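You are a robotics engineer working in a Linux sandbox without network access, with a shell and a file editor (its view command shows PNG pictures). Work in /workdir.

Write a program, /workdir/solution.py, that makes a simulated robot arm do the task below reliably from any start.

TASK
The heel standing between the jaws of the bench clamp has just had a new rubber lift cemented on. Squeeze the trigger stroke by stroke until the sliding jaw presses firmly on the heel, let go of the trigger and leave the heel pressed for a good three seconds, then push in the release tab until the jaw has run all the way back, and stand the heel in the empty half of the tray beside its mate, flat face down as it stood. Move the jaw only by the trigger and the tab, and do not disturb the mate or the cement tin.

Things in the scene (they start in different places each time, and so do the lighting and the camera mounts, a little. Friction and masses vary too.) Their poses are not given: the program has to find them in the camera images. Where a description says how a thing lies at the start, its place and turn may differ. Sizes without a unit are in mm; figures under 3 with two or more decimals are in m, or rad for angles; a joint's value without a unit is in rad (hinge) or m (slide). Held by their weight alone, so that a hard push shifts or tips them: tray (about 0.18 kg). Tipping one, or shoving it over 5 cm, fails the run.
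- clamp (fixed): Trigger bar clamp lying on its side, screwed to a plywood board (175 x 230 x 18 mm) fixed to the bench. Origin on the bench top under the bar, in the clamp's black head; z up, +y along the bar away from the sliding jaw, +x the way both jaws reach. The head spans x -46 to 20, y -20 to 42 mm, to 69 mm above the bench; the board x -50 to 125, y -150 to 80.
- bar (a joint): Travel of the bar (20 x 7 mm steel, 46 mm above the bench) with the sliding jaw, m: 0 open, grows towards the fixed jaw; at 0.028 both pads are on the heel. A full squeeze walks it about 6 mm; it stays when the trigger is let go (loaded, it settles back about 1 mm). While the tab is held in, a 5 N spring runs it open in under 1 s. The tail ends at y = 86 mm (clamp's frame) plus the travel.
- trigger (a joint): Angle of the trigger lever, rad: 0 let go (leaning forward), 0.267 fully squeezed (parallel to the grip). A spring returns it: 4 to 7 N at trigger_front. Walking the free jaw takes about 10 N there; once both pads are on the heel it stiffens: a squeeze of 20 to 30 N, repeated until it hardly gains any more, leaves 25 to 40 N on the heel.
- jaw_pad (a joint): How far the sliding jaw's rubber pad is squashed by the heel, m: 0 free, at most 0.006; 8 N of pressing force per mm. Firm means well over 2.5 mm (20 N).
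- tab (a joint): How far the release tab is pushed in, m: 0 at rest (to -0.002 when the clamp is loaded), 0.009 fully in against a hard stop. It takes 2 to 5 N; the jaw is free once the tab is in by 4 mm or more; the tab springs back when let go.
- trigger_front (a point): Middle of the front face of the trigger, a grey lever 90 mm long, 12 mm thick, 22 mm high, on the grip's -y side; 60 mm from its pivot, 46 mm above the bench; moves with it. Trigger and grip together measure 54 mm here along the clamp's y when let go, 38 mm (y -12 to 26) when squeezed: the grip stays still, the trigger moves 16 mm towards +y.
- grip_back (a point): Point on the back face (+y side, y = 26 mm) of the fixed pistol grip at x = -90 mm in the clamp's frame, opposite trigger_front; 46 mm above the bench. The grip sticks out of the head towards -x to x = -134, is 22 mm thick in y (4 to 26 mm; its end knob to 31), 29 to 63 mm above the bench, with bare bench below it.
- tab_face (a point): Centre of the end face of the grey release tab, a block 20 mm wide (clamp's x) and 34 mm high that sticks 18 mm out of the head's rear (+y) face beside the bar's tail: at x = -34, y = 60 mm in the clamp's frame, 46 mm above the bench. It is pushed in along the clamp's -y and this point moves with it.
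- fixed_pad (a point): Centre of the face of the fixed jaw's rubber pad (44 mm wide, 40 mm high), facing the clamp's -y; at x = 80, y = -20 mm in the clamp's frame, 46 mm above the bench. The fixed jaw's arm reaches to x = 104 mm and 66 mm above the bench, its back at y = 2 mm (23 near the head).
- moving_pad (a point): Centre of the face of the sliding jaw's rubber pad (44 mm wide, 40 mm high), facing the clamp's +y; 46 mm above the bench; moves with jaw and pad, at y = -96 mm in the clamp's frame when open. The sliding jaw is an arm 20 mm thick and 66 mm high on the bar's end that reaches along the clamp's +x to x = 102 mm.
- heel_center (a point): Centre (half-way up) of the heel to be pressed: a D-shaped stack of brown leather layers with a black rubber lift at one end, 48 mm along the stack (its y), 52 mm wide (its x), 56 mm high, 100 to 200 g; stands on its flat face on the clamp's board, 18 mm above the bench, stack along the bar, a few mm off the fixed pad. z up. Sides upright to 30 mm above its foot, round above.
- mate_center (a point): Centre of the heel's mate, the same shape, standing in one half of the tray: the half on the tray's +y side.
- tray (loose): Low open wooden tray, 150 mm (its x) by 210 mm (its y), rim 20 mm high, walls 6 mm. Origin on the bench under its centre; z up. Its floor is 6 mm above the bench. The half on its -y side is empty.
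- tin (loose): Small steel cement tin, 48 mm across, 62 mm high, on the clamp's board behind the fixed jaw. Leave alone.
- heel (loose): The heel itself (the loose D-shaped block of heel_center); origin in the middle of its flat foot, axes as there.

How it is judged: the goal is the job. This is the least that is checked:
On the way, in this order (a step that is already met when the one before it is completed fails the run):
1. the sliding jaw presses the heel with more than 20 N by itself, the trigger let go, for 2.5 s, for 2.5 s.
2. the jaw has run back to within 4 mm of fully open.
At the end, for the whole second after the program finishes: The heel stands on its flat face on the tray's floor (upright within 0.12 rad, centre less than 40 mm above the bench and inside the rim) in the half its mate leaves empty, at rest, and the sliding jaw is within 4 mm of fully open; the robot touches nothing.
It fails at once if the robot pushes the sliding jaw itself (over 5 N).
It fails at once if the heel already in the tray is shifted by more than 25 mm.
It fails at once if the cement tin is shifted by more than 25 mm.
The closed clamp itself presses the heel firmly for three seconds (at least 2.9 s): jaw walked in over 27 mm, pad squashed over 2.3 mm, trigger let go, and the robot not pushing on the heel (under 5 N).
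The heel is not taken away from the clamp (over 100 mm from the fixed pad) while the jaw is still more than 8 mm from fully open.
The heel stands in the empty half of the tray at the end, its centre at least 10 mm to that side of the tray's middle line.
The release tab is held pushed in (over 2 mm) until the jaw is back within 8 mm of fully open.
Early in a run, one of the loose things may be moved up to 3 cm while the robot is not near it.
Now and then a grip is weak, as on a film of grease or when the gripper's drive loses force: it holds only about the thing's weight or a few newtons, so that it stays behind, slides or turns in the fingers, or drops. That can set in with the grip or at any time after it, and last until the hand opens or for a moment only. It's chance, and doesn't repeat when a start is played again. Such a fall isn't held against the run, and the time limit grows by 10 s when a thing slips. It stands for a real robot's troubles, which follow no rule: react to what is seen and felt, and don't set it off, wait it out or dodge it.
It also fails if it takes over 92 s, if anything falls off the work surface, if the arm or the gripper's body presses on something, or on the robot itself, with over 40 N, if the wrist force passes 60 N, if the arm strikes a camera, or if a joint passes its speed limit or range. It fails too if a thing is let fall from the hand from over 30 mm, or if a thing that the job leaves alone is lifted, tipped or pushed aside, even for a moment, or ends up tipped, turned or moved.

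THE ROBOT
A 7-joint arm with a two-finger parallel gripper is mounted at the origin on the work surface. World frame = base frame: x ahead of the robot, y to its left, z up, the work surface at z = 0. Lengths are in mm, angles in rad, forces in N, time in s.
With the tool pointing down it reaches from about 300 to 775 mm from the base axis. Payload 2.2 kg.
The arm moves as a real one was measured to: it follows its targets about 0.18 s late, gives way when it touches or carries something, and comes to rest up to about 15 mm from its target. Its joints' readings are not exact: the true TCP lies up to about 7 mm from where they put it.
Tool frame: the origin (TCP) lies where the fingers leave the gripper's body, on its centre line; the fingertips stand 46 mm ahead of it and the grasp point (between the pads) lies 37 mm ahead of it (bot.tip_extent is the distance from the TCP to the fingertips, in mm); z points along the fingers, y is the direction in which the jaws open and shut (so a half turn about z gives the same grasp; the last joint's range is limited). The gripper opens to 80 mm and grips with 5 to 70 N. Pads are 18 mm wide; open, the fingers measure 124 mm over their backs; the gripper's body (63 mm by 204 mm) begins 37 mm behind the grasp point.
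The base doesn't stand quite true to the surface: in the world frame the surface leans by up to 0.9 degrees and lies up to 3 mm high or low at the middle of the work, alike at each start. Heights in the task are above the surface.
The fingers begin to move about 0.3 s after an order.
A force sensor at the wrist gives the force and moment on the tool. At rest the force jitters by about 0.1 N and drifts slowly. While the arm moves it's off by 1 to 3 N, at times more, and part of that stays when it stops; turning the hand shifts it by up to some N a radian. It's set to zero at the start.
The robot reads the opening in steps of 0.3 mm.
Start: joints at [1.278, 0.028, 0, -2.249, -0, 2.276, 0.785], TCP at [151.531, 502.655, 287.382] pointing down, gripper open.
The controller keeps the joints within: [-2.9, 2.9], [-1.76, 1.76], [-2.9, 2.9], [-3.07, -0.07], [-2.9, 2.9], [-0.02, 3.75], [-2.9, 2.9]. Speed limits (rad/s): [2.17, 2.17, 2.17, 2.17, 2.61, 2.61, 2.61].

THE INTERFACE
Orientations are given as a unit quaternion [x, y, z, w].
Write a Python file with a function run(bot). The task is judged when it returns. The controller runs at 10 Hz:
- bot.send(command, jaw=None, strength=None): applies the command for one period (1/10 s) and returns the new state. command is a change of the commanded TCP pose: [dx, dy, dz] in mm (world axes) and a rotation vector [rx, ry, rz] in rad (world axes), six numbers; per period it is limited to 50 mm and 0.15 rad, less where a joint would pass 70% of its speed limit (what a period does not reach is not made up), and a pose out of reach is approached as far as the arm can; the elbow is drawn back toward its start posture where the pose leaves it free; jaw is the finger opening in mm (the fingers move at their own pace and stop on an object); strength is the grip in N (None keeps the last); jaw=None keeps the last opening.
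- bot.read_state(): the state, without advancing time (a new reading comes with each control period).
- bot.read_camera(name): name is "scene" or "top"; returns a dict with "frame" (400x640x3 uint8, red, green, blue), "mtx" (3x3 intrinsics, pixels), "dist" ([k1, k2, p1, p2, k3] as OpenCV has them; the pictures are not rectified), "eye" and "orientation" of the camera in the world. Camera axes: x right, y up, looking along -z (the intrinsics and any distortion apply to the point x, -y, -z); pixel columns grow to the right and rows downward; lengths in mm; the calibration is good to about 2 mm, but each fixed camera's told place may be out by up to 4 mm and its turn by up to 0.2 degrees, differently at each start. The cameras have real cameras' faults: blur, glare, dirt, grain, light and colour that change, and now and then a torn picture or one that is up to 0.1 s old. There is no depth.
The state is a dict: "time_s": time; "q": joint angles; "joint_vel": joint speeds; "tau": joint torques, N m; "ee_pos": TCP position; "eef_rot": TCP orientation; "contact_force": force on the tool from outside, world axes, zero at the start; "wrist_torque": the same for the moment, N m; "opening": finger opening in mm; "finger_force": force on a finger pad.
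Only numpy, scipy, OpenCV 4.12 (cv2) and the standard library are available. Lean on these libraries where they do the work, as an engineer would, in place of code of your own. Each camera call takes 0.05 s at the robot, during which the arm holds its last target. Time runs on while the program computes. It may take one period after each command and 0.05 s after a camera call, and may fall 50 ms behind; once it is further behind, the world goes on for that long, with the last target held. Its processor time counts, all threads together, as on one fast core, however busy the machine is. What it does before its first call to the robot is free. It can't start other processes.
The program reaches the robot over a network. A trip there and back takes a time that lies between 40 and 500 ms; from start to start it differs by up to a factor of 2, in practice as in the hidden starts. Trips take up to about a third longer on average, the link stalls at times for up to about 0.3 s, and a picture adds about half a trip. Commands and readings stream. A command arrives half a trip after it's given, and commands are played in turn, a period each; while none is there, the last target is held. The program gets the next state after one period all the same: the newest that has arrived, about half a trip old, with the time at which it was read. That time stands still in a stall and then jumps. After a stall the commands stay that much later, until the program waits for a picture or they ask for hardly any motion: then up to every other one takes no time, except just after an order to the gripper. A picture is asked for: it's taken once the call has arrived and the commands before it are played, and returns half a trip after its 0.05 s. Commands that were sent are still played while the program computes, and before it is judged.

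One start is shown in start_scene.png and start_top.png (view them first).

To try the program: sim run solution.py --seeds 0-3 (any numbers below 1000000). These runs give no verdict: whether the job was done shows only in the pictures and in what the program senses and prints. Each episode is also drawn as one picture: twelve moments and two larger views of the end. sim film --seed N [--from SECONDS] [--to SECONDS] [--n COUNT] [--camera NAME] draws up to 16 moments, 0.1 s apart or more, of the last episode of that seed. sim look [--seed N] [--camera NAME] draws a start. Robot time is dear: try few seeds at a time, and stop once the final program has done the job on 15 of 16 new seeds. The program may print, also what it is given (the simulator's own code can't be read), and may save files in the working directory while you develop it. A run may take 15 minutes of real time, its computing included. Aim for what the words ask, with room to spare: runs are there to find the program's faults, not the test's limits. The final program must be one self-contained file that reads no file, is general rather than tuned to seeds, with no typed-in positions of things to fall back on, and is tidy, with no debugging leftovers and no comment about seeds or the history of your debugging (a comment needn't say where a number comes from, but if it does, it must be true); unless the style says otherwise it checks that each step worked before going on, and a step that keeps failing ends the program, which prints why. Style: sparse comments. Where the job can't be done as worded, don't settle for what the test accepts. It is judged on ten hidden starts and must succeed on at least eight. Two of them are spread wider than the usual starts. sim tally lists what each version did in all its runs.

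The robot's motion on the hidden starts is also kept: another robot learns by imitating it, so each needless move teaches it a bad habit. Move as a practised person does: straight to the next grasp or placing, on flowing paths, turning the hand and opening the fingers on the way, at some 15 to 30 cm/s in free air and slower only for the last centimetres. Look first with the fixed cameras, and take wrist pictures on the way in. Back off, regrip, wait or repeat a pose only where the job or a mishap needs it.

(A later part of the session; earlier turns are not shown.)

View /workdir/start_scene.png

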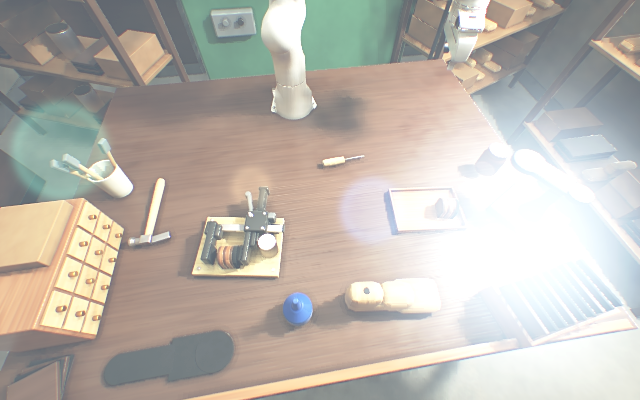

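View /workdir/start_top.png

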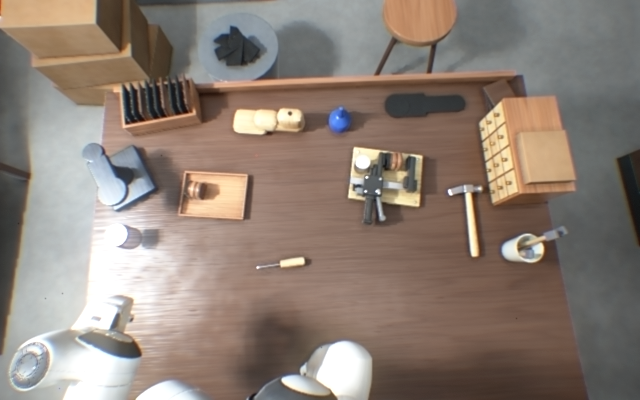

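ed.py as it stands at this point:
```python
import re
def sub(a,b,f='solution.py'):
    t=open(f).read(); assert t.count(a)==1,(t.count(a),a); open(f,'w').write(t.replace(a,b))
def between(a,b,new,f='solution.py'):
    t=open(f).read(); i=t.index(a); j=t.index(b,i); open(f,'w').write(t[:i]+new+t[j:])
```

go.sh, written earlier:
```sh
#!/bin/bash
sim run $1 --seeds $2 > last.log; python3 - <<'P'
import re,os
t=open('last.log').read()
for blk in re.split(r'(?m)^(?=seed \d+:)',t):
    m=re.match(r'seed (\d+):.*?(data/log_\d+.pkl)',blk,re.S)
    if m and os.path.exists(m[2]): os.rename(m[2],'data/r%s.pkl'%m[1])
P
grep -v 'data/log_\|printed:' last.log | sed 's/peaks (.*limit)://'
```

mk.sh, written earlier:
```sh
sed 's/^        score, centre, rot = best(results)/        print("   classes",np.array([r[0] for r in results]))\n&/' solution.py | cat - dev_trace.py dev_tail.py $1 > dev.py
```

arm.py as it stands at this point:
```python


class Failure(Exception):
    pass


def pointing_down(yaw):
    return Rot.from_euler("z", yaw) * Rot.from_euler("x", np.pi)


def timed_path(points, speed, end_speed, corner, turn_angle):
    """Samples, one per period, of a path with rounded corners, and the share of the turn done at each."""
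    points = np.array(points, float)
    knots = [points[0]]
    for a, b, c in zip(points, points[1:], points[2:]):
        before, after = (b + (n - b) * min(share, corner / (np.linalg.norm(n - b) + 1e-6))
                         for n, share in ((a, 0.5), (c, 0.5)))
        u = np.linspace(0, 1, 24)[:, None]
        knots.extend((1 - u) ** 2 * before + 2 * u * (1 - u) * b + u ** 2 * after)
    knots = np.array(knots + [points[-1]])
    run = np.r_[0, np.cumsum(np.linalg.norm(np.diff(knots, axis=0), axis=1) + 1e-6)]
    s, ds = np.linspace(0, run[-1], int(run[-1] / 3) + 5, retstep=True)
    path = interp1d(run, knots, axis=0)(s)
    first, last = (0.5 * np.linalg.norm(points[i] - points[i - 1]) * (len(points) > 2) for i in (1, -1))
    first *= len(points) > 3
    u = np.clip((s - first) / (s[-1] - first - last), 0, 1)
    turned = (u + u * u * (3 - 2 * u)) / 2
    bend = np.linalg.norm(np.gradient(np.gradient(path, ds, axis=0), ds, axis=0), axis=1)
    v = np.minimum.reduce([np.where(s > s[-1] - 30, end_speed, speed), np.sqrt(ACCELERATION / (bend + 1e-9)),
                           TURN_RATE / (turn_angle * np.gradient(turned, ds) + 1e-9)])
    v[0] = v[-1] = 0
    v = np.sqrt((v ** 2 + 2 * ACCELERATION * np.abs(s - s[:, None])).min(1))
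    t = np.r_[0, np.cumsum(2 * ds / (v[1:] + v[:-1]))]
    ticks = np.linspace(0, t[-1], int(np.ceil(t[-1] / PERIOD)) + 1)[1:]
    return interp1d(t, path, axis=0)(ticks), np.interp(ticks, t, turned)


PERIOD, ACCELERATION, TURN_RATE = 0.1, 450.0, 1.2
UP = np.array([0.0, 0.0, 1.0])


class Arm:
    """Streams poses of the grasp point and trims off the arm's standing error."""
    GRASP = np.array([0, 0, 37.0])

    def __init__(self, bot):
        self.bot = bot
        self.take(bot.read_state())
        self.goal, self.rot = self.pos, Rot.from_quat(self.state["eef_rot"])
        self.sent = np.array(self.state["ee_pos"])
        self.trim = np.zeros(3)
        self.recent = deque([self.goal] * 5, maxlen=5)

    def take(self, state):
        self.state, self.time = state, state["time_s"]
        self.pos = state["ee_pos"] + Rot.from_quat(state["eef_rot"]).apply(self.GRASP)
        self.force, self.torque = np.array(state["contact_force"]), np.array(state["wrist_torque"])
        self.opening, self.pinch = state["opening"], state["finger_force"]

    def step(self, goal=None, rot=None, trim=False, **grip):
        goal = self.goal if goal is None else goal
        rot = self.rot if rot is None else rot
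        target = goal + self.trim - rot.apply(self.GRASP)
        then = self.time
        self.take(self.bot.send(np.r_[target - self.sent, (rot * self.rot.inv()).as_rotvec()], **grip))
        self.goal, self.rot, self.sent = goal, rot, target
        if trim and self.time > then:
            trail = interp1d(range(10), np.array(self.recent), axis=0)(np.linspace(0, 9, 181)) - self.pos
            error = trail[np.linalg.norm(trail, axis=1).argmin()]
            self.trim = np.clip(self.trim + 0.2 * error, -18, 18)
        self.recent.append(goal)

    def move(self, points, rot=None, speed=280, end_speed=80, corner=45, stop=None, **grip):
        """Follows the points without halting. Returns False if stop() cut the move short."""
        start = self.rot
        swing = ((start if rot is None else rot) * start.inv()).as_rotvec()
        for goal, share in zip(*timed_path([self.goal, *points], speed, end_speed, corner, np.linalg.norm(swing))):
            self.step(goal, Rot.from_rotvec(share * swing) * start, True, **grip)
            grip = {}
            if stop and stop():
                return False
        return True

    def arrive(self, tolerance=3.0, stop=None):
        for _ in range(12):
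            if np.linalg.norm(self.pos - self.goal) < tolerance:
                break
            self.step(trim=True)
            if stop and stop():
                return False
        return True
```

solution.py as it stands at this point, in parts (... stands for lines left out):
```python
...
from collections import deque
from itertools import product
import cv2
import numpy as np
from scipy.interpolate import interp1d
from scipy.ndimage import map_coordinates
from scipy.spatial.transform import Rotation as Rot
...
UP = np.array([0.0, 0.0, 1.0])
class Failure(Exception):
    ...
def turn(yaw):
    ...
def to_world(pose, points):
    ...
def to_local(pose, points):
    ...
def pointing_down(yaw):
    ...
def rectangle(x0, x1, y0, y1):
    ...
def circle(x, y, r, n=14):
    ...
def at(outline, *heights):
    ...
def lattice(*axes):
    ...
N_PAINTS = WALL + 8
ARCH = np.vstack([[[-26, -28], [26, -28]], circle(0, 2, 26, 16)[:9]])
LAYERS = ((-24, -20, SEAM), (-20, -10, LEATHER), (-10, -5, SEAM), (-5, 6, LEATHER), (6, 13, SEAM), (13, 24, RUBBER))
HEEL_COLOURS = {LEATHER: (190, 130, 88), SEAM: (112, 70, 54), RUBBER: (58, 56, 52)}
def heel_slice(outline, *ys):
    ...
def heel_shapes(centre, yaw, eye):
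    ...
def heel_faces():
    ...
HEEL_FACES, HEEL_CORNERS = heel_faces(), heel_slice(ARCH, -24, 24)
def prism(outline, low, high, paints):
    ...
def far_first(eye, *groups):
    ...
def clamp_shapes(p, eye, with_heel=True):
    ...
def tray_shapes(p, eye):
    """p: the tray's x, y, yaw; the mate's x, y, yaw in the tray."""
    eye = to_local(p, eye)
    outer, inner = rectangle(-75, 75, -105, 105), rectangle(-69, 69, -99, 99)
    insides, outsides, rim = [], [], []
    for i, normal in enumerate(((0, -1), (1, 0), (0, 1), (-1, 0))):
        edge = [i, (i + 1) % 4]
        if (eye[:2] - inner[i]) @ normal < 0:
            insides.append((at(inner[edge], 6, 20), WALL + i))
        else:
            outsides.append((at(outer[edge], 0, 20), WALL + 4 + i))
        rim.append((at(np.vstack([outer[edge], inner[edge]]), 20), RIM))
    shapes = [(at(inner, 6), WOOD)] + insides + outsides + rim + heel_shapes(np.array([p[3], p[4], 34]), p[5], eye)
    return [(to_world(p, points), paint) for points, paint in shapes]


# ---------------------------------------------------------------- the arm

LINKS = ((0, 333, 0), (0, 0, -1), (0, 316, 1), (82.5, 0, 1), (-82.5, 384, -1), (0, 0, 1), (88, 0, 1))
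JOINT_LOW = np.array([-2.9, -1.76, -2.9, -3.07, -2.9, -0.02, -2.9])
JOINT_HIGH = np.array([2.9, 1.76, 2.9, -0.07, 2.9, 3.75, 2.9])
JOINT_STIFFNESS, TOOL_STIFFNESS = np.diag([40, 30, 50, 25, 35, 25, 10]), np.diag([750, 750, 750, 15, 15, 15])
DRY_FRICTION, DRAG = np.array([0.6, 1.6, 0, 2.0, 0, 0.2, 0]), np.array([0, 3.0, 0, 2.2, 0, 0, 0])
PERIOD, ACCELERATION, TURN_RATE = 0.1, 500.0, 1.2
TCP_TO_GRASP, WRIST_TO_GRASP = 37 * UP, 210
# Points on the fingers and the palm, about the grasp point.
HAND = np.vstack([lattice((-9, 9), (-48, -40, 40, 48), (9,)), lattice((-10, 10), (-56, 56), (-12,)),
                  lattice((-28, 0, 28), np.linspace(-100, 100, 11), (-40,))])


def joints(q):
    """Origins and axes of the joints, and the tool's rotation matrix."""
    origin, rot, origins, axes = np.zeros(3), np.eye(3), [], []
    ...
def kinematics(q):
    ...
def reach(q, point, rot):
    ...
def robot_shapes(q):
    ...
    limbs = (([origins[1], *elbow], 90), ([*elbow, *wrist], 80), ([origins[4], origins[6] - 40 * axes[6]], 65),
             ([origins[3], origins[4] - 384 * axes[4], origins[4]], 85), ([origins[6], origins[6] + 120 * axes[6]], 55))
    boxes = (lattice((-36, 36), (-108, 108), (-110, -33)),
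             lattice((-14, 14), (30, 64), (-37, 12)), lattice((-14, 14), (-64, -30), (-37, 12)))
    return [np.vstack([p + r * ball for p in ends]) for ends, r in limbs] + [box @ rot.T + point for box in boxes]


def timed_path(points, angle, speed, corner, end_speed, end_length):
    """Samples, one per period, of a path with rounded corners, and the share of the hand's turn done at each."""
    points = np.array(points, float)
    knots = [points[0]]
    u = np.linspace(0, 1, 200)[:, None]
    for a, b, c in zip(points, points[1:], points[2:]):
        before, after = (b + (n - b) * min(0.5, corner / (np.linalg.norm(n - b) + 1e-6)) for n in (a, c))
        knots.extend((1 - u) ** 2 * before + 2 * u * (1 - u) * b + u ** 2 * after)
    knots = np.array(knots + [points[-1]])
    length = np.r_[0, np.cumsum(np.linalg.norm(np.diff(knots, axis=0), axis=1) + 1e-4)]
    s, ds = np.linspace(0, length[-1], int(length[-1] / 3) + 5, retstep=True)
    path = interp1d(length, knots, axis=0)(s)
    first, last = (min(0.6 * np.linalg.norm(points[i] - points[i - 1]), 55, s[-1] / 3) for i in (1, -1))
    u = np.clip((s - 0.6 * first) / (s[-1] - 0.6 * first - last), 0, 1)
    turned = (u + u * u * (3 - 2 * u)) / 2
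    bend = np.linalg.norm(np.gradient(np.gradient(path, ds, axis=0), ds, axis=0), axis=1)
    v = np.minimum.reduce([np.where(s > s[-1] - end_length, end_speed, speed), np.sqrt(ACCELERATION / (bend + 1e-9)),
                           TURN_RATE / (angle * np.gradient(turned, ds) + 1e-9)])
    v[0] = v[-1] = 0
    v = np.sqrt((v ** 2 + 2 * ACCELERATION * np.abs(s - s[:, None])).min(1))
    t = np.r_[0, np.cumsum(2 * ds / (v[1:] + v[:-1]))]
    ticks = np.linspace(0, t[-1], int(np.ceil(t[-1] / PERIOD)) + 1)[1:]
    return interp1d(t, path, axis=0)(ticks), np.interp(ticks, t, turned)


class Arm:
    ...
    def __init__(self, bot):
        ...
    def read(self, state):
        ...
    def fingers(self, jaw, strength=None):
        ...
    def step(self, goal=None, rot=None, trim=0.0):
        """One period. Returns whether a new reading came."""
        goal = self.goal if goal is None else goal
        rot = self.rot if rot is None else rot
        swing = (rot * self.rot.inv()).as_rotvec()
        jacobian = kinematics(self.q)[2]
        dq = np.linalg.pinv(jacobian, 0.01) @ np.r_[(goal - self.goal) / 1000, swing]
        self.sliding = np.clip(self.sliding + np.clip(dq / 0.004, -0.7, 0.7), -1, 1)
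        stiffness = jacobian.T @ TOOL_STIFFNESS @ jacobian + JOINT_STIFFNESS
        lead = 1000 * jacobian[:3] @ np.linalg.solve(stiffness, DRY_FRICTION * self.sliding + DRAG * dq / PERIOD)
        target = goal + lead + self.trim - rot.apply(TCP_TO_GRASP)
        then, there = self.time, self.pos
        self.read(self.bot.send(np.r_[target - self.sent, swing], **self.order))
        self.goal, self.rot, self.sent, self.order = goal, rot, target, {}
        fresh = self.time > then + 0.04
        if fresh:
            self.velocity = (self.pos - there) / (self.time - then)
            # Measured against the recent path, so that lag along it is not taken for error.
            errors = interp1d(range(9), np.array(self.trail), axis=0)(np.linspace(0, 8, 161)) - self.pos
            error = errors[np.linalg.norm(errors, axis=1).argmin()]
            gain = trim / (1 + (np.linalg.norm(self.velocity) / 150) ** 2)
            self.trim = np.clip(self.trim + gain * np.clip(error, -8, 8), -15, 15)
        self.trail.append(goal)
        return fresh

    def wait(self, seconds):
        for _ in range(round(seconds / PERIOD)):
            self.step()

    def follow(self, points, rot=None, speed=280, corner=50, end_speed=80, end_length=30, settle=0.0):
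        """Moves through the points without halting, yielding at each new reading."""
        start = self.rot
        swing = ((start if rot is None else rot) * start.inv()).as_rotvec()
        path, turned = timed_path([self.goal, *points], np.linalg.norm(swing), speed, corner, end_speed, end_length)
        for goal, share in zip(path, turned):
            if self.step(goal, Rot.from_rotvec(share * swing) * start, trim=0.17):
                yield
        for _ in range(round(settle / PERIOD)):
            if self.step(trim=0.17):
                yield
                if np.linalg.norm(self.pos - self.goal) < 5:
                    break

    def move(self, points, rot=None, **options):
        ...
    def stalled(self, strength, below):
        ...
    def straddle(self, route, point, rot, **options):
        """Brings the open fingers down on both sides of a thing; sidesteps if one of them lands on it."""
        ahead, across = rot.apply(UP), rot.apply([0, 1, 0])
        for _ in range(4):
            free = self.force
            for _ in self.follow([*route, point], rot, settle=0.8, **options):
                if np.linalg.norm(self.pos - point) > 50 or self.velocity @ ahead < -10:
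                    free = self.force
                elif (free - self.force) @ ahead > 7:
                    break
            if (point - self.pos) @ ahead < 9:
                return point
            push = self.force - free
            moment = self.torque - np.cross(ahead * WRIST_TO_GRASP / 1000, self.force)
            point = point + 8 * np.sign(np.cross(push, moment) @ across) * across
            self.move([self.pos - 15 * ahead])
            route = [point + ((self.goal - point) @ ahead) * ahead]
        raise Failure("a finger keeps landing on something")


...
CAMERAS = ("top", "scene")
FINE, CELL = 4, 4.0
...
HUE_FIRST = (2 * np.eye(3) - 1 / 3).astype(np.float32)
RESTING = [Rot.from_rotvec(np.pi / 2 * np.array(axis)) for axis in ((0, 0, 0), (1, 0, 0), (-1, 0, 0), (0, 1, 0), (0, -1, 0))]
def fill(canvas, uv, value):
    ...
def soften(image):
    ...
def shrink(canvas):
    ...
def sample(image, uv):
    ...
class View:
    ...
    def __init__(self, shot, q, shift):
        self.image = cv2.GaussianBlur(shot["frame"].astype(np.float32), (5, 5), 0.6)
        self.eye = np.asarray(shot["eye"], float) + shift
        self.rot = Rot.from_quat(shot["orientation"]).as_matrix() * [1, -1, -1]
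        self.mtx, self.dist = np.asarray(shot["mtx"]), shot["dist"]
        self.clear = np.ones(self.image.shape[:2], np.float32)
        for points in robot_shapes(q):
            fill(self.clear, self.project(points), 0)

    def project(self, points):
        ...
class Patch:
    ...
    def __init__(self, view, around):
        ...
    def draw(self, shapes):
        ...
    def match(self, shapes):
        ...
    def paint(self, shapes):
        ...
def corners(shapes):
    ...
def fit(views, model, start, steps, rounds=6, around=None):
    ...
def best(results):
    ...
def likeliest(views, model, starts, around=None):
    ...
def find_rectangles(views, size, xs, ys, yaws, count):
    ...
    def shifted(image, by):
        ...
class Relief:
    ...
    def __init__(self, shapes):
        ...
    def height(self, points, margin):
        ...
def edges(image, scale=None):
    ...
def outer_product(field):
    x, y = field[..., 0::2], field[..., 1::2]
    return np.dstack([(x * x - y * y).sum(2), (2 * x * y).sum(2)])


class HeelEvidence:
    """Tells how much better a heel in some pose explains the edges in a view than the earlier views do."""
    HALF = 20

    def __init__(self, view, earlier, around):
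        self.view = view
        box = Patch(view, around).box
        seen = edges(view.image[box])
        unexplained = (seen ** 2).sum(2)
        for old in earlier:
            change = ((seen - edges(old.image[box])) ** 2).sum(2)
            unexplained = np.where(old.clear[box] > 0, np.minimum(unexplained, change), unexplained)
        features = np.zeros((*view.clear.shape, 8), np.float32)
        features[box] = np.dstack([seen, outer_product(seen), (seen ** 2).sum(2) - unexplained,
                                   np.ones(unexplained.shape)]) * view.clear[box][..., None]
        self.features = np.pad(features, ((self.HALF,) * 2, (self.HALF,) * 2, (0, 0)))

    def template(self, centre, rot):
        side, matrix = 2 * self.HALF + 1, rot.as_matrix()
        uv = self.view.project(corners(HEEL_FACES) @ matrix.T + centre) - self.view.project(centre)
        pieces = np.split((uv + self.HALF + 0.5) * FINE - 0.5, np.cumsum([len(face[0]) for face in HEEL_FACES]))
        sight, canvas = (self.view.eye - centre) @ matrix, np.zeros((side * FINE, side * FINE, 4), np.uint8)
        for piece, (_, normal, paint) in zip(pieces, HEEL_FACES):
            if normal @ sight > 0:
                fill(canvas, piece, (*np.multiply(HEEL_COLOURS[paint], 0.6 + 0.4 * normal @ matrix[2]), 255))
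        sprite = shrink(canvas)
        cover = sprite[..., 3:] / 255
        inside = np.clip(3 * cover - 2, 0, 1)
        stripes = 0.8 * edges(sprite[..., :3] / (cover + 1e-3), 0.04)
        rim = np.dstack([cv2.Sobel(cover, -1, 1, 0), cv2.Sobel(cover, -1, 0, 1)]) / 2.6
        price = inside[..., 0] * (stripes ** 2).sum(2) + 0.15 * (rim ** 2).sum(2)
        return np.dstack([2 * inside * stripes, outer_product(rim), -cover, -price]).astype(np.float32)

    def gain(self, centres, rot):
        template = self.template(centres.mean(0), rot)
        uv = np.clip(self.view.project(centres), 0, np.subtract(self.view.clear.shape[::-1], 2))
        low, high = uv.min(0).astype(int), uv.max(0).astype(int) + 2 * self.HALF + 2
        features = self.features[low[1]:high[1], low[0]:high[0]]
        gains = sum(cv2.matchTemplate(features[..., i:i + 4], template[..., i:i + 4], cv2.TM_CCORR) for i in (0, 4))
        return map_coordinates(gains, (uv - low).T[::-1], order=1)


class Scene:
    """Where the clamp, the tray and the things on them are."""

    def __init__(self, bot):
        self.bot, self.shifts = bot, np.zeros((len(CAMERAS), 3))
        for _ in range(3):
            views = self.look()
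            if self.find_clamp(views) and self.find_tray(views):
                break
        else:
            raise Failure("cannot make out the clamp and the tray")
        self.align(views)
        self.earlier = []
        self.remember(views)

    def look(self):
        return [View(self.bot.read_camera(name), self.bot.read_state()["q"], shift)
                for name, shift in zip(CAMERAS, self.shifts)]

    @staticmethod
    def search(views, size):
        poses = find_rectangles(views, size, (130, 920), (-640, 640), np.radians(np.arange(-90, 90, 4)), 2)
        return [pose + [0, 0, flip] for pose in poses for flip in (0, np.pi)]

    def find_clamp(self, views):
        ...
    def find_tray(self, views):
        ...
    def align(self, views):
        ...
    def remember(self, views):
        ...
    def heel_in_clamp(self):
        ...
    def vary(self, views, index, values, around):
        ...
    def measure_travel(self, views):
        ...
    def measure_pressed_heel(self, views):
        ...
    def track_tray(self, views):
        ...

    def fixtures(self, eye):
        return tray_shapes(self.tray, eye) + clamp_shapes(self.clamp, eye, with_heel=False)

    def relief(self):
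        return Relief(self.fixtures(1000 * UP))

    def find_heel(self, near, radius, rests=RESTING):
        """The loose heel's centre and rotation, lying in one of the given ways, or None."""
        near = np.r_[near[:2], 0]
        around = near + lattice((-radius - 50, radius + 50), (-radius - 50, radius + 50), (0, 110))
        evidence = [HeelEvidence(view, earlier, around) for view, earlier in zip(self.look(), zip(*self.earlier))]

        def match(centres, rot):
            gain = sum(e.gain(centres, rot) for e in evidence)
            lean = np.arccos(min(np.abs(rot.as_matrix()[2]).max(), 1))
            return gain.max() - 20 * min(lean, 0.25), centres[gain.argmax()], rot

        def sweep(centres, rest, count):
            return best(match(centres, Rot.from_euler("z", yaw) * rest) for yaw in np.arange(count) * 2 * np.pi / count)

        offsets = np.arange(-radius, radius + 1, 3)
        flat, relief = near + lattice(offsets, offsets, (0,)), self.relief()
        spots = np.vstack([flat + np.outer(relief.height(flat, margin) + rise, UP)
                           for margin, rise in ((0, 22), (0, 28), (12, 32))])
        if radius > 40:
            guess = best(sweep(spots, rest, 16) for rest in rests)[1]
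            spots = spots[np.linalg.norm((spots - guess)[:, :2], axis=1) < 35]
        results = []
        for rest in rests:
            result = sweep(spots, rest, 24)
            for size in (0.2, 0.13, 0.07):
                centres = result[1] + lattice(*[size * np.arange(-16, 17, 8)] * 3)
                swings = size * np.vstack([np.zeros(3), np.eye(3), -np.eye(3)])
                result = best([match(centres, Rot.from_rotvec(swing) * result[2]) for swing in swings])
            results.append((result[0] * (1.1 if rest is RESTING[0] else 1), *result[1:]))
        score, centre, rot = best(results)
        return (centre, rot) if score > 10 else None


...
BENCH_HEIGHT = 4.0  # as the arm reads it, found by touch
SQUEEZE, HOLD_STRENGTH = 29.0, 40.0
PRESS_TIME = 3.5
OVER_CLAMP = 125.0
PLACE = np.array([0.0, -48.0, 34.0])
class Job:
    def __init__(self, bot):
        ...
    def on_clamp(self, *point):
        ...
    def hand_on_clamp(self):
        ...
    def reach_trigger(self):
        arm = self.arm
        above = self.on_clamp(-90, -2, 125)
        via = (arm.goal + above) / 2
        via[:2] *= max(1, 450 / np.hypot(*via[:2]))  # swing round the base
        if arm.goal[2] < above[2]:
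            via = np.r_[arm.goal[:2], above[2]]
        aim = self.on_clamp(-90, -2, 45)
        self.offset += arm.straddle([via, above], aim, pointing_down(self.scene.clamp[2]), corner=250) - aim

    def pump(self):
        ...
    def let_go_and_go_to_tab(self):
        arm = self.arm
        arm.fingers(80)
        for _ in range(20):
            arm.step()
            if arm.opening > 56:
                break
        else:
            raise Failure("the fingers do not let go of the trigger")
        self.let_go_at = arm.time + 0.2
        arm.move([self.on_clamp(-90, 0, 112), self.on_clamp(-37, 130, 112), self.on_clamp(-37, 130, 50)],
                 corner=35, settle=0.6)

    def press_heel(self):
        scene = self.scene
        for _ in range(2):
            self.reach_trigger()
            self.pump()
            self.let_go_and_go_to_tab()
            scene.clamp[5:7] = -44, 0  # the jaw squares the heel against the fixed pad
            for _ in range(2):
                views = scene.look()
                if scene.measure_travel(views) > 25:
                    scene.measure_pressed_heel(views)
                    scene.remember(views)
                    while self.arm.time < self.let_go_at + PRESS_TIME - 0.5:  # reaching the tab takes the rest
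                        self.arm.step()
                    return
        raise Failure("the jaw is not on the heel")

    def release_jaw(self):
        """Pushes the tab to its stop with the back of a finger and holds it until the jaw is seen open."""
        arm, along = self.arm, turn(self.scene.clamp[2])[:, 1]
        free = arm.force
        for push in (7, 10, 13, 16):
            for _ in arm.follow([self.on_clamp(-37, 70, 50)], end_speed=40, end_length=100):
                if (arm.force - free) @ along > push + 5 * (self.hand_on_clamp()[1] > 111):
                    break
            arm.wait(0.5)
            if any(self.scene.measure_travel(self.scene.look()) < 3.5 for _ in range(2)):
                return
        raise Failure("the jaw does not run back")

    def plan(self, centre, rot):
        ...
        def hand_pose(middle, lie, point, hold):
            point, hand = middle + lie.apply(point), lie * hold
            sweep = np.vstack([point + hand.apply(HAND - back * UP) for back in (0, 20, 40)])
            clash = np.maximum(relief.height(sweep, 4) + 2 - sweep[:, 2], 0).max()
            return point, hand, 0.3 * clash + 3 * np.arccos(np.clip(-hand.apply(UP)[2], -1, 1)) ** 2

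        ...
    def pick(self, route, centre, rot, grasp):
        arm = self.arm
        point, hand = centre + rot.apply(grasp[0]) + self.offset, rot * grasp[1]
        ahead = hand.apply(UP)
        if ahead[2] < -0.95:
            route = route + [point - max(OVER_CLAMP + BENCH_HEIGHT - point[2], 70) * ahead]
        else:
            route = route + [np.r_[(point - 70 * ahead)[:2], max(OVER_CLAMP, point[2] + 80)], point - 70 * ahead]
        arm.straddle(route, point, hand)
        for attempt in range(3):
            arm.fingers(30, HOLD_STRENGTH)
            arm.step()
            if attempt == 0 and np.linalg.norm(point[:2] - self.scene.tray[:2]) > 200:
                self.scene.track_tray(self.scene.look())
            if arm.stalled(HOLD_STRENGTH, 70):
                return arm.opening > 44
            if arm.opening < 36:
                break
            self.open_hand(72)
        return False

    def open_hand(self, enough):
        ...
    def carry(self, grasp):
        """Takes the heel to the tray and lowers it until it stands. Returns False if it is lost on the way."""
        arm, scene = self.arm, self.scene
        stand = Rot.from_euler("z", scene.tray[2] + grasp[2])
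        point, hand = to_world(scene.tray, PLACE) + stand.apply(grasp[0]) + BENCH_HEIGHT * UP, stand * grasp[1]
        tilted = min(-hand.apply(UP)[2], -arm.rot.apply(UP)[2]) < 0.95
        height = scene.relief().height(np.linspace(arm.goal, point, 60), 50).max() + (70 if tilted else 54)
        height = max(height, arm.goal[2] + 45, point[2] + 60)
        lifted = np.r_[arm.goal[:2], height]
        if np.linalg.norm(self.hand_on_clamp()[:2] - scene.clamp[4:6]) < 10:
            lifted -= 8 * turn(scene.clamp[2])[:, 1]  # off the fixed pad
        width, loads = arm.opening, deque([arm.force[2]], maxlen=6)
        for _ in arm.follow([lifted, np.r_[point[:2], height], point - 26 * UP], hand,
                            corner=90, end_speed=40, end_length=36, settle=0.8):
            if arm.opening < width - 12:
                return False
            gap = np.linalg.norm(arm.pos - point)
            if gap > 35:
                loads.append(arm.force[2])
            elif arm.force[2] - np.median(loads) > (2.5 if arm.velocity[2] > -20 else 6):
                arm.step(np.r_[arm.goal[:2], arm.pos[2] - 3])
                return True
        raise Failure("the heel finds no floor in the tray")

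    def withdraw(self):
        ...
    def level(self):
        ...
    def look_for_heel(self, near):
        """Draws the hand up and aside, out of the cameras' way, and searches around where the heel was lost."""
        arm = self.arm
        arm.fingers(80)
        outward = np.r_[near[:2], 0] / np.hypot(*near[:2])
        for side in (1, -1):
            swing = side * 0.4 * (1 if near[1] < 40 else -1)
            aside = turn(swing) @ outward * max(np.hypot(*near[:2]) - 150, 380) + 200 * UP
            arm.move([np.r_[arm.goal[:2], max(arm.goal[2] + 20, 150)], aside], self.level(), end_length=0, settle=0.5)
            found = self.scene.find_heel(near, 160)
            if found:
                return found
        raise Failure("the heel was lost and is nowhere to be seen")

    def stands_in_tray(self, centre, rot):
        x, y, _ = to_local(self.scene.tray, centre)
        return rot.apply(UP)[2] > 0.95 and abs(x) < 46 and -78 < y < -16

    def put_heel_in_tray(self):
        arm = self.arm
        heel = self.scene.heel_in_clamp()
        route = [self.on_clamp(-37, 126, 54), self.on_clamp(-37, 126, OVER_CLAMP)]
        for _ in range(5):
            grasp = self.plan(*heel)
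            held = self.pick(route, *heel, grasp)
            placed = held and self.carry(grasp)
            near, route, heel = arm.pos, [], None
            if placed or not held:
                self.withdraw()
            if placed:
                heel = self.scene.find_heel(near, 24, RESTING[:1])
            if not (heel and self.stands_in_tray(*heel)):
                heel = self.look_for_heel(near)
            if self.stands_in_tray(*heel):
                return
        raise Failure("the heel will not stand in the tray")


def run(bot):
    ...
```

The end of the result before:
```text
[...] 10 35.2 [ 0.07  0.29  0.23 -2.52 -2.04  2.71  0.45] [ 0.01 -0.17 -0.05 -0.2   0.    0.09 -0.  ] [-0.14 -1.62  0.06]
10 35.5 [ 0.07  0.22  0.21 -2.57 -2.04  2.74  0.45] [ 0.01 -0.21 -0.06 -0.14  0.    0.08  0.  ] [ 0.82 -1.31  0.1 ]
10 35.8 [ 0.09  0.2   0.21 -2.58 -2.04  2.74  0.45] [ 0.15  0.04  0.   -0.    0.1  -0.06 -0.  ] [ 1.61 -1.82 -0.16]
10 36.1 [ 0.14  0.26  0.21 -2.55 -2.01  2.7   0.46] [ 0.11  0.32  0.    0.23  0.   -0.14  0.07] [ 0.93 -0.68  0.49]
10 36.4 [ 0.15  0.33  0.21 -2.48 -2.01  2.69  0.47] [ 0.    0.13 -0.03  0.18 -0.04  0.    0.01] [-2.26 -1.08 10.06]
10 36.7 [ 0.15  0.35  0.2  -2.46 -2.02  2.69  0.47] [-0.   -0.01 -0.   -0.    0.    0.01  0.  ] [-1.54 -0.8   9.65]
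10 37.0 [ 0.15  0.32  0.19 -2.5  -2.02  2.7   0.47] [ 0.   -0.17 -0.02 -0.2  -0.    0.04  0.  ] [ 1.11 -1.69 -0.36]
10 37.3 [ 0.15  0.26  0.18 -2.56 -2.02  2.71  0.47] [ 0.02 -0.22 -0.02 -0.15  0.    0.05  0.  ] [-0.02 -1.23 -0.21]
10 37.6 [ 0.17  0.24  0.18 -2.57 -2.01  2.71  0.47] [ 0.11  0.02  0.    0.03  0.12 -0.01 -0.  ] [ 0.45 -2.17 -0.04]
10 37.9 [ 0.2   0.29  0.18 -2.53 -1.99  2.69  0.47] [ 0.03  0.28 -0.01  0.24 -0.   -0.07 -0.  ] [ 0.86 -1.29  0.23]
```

```bash
cd /workdir; python3 - <<'E'
from ed import *
sub('def find_heel(self, near, radius,','def find_heel(self, views, near, radius,')
sub('zip(self.look(), zip(*self.earlier))','zip(views, zip(*self.earlier))')
sub('''            result = sweep(spots, rest, 24)
''','''            result = sweep(spots, rest, 24)
''')
sub('''            results.append((result[0] * (1.1 if rest is RESTING[0] else 1), *result[1:]))
''','''            results.append((result[0] * (1.1 if rest is RESTING[0] else 1), *result[1:], rest))
''')
between('        score, centre, rot = best(results)','\n\n# ---','''        score, centre, rot, rest = best(results)
        if score < 8:
            return None
        lean = np.cross((rot * rest.inv()).apply(UP), UP)
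        if np.linalg.norm(lean) < 0.22:
            rot = Rot.from_rotvec(lean) * rot
            height = relief.height(centre, 0) - rot.apply(HEEL_CORNERS)[:, 2].min()
            if abs(centre[2] - height) < 14:
                centre = match(np.r_[centre[:2], height] + lattice(range(-9, 10), range(-9, 10), (0,)), rot)[1]
        return centre, rot
''')
between('    def look(self):','    @staticmethod','''    def look(self, frames=1):
        views = []
        for name, shift in zip(CAMERAS, self.shifts):
            shots = [self.bot.read_camera(name) for _ in range(frames)]
            shot = dict(shots[0], frame=np.mean([shot["frame"] for shot in shots], 0, np.float32))
            views.append(View(shot, self.bot.read_state()["q"], shift))
        return views

''')
sub('shot["frame"].astype(np.float32)','shot["frame"]')
sub('''        for _ in range(3):
            views = self.look()
''','''        for frames in (1, 2, 4):
            views = self.look(frames)
''')
sub('''            for _ in range(2):
                views = scene.look()
''','''            for frames in (1, 3):
                views = scene.look(frames)
''')
sub('self.scene.look()) < 3.5 for _ in range(2)','self.scene.look(frames)) < 3.5 for frames in (1, 2)')
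sub('''            found = self.scene.find_heel(near, 160)
''','''            views = self.scene.look(3)
            self.scene.track_tray(views)
            found = self.scene.find_heel(views, near, radius)
''')
sub('for side in (1, -1):\n            swing = side * 0.4','for side, radius in ((1, 150), (-1, 240)):\n            swing = side * 0.55')
sub('''                heel = self.scene.find_heel(near, 24, RESTING[:1])
''','''                heel = (scene.find_heel(scene.look(), near, 21, RESTING[:1])
                        or scene.find_heel(scene.look(3), near, 21, RESTING[:1]))
''')
sub('''        arm = self.arm
        heel = self.scene.heel_in_clamp()''','''        arm, scene = self.arm, self.scene
        heel = scene.heel_in_clamp()''')
sub('> 0.95 and abs(x) < 46 and -78 < y < -16','> 0.92 and abs(x) < 39 and -69 < y < -18')
# speed cap
sub('''        for goal, share in zip(path, turned):
            if self.step(goal, Rot.from_rotvec(share * swing) * start, trim=0.17):
                yield
''','''        done = 0
        for goal, share in zip(path, turned):
            twist = np.r_[(goal - self.goal) / 1000, (share - done) * swing]
            fastest = np.abs(np.linalg.pinv(kinematics(self.q)[2]) @ twist).max() / PERIOD
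            parts = min(int(fastest / JOINT_RATE) + 1, 4)
            for *point, done in np.linspace([*self.goal, done], [*goal, share], parts + 1)[1:]:
                if self.step(np.array(point), Rot.from_rotvec(done * swing) * start, trim):
                    yield
''')
sub('self.step(trim=0.17)','self.step(trim=trim)')
sub('end_length=30, settle=0.0):','end_length=30, settle=0.0, trim=0.17):')
sub('PERIOD, ACCELERATION, TURN_RATE = 0.1, 500.0, 1.2','PERIOD, ACCELERATION, JOINT_RATE = 0.1, 500.0, 1.55\nTURN_RATES = np.array([0.6, 0.6, 1.15])')
sub('TURN_RATE / (angle * np.gradient(turned, ds) + 1e-9)','1 / (turn_time * np.gradient(turned, ds) + 1e-9)')
sub('timed_path(points, angle,','timed_path(points, turn_time,')
sub('''        path, turned = timed_path([self.goal, *points], np.linalg.norm(swing), speed,''','''        turn_time = np.linalg.norm(swing / TURN_RATES)
        path, turned = timed_path([self.goal, *points], turn_time, speed,''')
sub('-8, 8), -15, 15)','-8, 8), -10, 10)')
sub('end_speed=40, end_length=100):','end_speed=40, end_length=100, trim=0):')
sub('> 111)','> 113)')
sub('corner=90, end_speed=40','corner=90, end_speed=35')
sub('np.linspace(-100, 100, 11), (-40,)','np.linspace(-100, 100, 11), (-37,)');sub('relief.height(sweep, 4) + 2','relief.height(sweep, 4) + 4')
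sub('''sidesteps if one of them lands on it."""''','''sidesteps if one of them lands on it.
        Returns the point reached, or None if the way stays blocked."""''')
sub('''        for _ in range(4):
            free = self.force''','''        for _ in range(3):
            free = self.force''')
sub('''            self.move([self.pos - 15 * ahead])
''','''            self.trim = np.zeros(3)
            self.move([self.pos - 18 * ahead], trim=0)
''')
sub('        raise Failure("a finger keeps landing on something")','        return None')
sub('''        self.offset += arm.straddle([via, above], aim, pointing_down(self.scene.clamp[2]), corner=250) - aim
''','''        reached = arm.straddle([via, above], aim, pointing_down(self.scene.clamp[2]), corner=250)
        if reached is None:
            raise Failure("the fingers do not get round the trigger and the grip")
        self.offset += reached - aim
''')
sub('''        arm.straddle(route, point, hand)
''','''        if arm.straddle(route, point, hand) is None:
            return False
''')
E
sed -i 's/score, centre, rot = best/score, centre, rot, rest = best/g' mk.sh
cat > drop_tail.py <<'E'

_send=_Spy.send
def _drop(s,c,**k):
    st=s.b.read_state()
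    if not hasattr(s,'n'): s.n=None; s.armed=False
    if k.get('strength')==40: s.armed=True
    if s.armed and s.n is None and st['ee_pos'][2]>88: s.n=-int(s.shots[0][1]['eye'].sum()*1000)%18; s.n=-s.n; print('DROP after',-s.n)
    if s.n is not None:
        if s.n==0: k=dict(jaw=58)
        if s.n==3: k=dict(jaw=30)
        s.n+=1
    return _send(s,c,**k)
_Spy.send=_drop
E
sh mk.sh drop_tail.py; ./go.sh dev.py 12-17 | grep -v 'vary\|align\|pump\|release'
```

```text
seed 12: ran (43.93 s, 4.32 s of it while the program computed)
   {'wrist_N': 22.13, 'joint_speed': 0.51}
    4.4 straddle (array([0.05, 0.66, 1.3 ]), '', array([ 1.15,  0.89, -0.38]))
    22.1 straddle (array([ 0.11, -0.46,  2.42]), '', array([ 1.6 , -2.43, -0.12]))
    22.9 pick (True, 51.6, array([-1.32,  0.45,  1.74]), array([585.24, 215.96,  -0.03, -29.27,  45.34,   0.  ]), array([1.57, 0.  , 3.14]))
    DROP after 8
    25.1 carry (False, 36.6, array([ -3.96, -47.94,  93.  ]), array([0.08, 0.74, 0.28]))
       classes [-156.16   51.19   72.37 -160.48 -171.94]
    31.4 find_heel (array([ -5.03, -52.33,  30.  ]), array([ 0., -1.,  0.]), array([ 0.83, -0.  , -0.55]))
    34.1 straddle (array([ 0.35, -1.45,  1.23]), '', array([ 2.68, -0.15,  0.47]))
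    35.0 pick (True, 51.9, array([-0.84, -0.86,  1.17]), array([578.04, 217.28,  -0.04, -25.36,  38.38,   0.  ]), array([ 1.57, -0.96,  3.14]))
    39.0 carry (True, 51.9, array([  1.31, -48.13,  31.59]), array([-1.99, -0.83,  4.34]))
       classes [14.35]
    42.6 find_heel (array([  8.99, -41.59,  34.  ]), array([0., 0., 1.]), array([-0.07,  1.  ,  0.  ]))
    done: the heel was pressed and stands in the tray
seed 13: ran (25.46 s, 0.63 s of it while the program computed)
   {'wrist_N': 11.01, 'joint_speed': 0.23}
    4.3 straddle (array([-0.09,  0.5 ,  1.59]), '', array([ 1.28,  1.33, -0.42]))
    17.8 straddle (array([-2.56, -1.61, -2.58]), '', array([ 2.01,  0.85, -0.61]))
    stopped: the jaw is not on the heel
seed 14: ran (51.13 s, 9.83 s of it while the program computed)
   {'wrist_N': 18.28, 'joint_speed': 0.45}
    5.0 straddle (array([0.51, 0.9 , 0.95]), '', array([ 0.86, -0.24, -1.07]))
    22.7 straddle (array([ 0.15, -0.29,  2.7 ]), '', array([ 0.75, -3.63,  0.18]))
    23.5 pick (True, 51.6, array([-0.67,  0.24,  1.53]), array([596.65, 241.82,   0.01, -14.19,  55.92,   0.  ]), array([1.57, 0.  , 3.14]))
    DROP after 11
    26.0 carry (False, 36.6, array([ -5.43, -83.21, 128.95]), array([-0.13, -0.21,  0.88]))
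       classes [-157.8  -119.66  -85.75 -145.01 -134.4 ]
    32.4 find_heel None
       classes [206.73 -74.21 -19.72 186.98 163.53]
    41.0 find_heel (array([-211.94, -274.38,   28.05]), array([ 0., -0.,  1.]), array([ 0.83, -0.56, -0.  ]))
    43.8 straddle (array([-0.08, -0.63,  2.  ]), '', array([ 0.58, -1.07,  1.15]))
    44.6 pick (True, 52.2, array([-0.85,  0.57,  2.96]), array([598.67, 241.83,  -0.  , -16.69,  55.83,   0.  ]), array([1.57, 0.  , 3.14]))
    47.6 carry (True, 52.2, array([  0.23, -47.18,  28.42]), array([-2.2 , -0.76,  5.05]))
       classes [49.2]
    49.8 find_heel (array([ -2.79, -38.19,  34.  ]), array([-0.,  0.,  1.]), array([1.  , 0.07, 0.  ]))
    done: the heel was pressed and stands in the tray
seed 15: ran (26.64 s, 0.77 s of it while the program computed)
   {'wrist_N': 11.22, 'joint_speed': 0.23}
    4.7 straddle (array([0.29, 0.73, 1.48]), '', array([ 1.16,  0.47, -0.7 ]))
    19.5 straddle (array([-4.65, -0.29,  1.8 ]), '', array([ 1.6 , -0.02, -0.88]))
    stopped: the jaw is not on the heel
seed 16: ran (26.97 s, 0.68 s of it while the program computed)
   {'wrist_N': 15.84, 'joint_speed': 0.25}
    5.1 straddle (array([0.57, 0.84, 0.96]), '', array([ 1.01, -0.17, -0.98]))
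    19.9 straddle (array([-0.81, -0.52,  0.57]), '', array([ 1.04, -0.64, -1.09]))
    stopped: the jaw is not on the heel
seed 17: stopped at 37.87 s: the program stopped with an error, or used up its computing time (37.87 s, 4.62 s of it while the program computed)
   {'wrist_N': 18.83, 'joint_speed': 0.51}
    Traceback (most recent call last):
      File "/workdir/dev.py", line 991, in run
        try: _run(s)
             ~~~~^^^
      File "/workdir/dev.py", line 956, in run
        job.put_heel_in_tray()
        ~~~~~~~~~~~~~~~~~~~~^^
      File "/workdir/dev.py", line 936, in put_heel_in_tray
        held = self.pick(route, *heel, grasp)
      File "/workdir/dev.py", line 965, in g
        r=f(self,*a,**k); b=self.bot if hasattr(self,'bot') else self.arm.bot
      File "/workdir/dev.py", line 851, in pick
        if arm.straddle(route, point, hand) is None:
           ~~~~~~~~~~~~^^^^^^^^^^^^^^^^^^^^
      File "/workdir/dev.py", line 966, in g
        print('%.1f'%b.read_state()['time_s'],name,show(self,r,a)); return r
                                                   ~~~~^^^^^^^^^^
      File "/workdir/dev.py", line 970, in <lambda>
        _wrap(Arm,'straddle',lambda s,r,a:(s.pos-r,'sidestep' if np.any(r!=a[1]) else '',s.trim))
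                                           ~~~~~^~
    TypeError: unsupported operand type(s) for -: 'float' and 'NoneType'
    4.8 straddle (array([0.12, 0.61, 1.93]), '', array([ 0.41, -0.38, -0.69]))
    22.6 straddle (array([0.02, 0.08, 3.81]), '', array([ 0.66, -2.91,  0.61]))
    23.4 pick (True, 51.6, array([-1.17,  0.62,  2.24]), array([491.46, 378.65,  -0.28,  13.58,  49.1 ,   0.  ]), array([1.57, 0.  , 3.14]))
    DROP after 0
    24.8 carry (False, 38.1, array([ 192.36, -461.75,  135.9 ]), array([ 0.37, -1.14,  1.03]))
       classes [ 21.67 283.57  28.41  -0.82 -47.05]
    31.2 find_heel (array([ 211.27, -587.56,   42.04]), array([0., 1., 0.]), array([ 0.97,  0.  , -0.26]))
seed 12 drawn, picture: /workdir/pics/film_51_12.png
seed 13 drawn, picture: /workdir/pics/film_51_13.png
seed 14 drawn, picture: /workdir/pics/film_51_14.png
seed 15 drawn, picture: /workdir/pics/film_51_15.png
seed 16 drawn, picture: /workdir/pics/film_51_16.png
seed 17 drawn, picture: /workdir/pics/film_51_17.png
6 run
```

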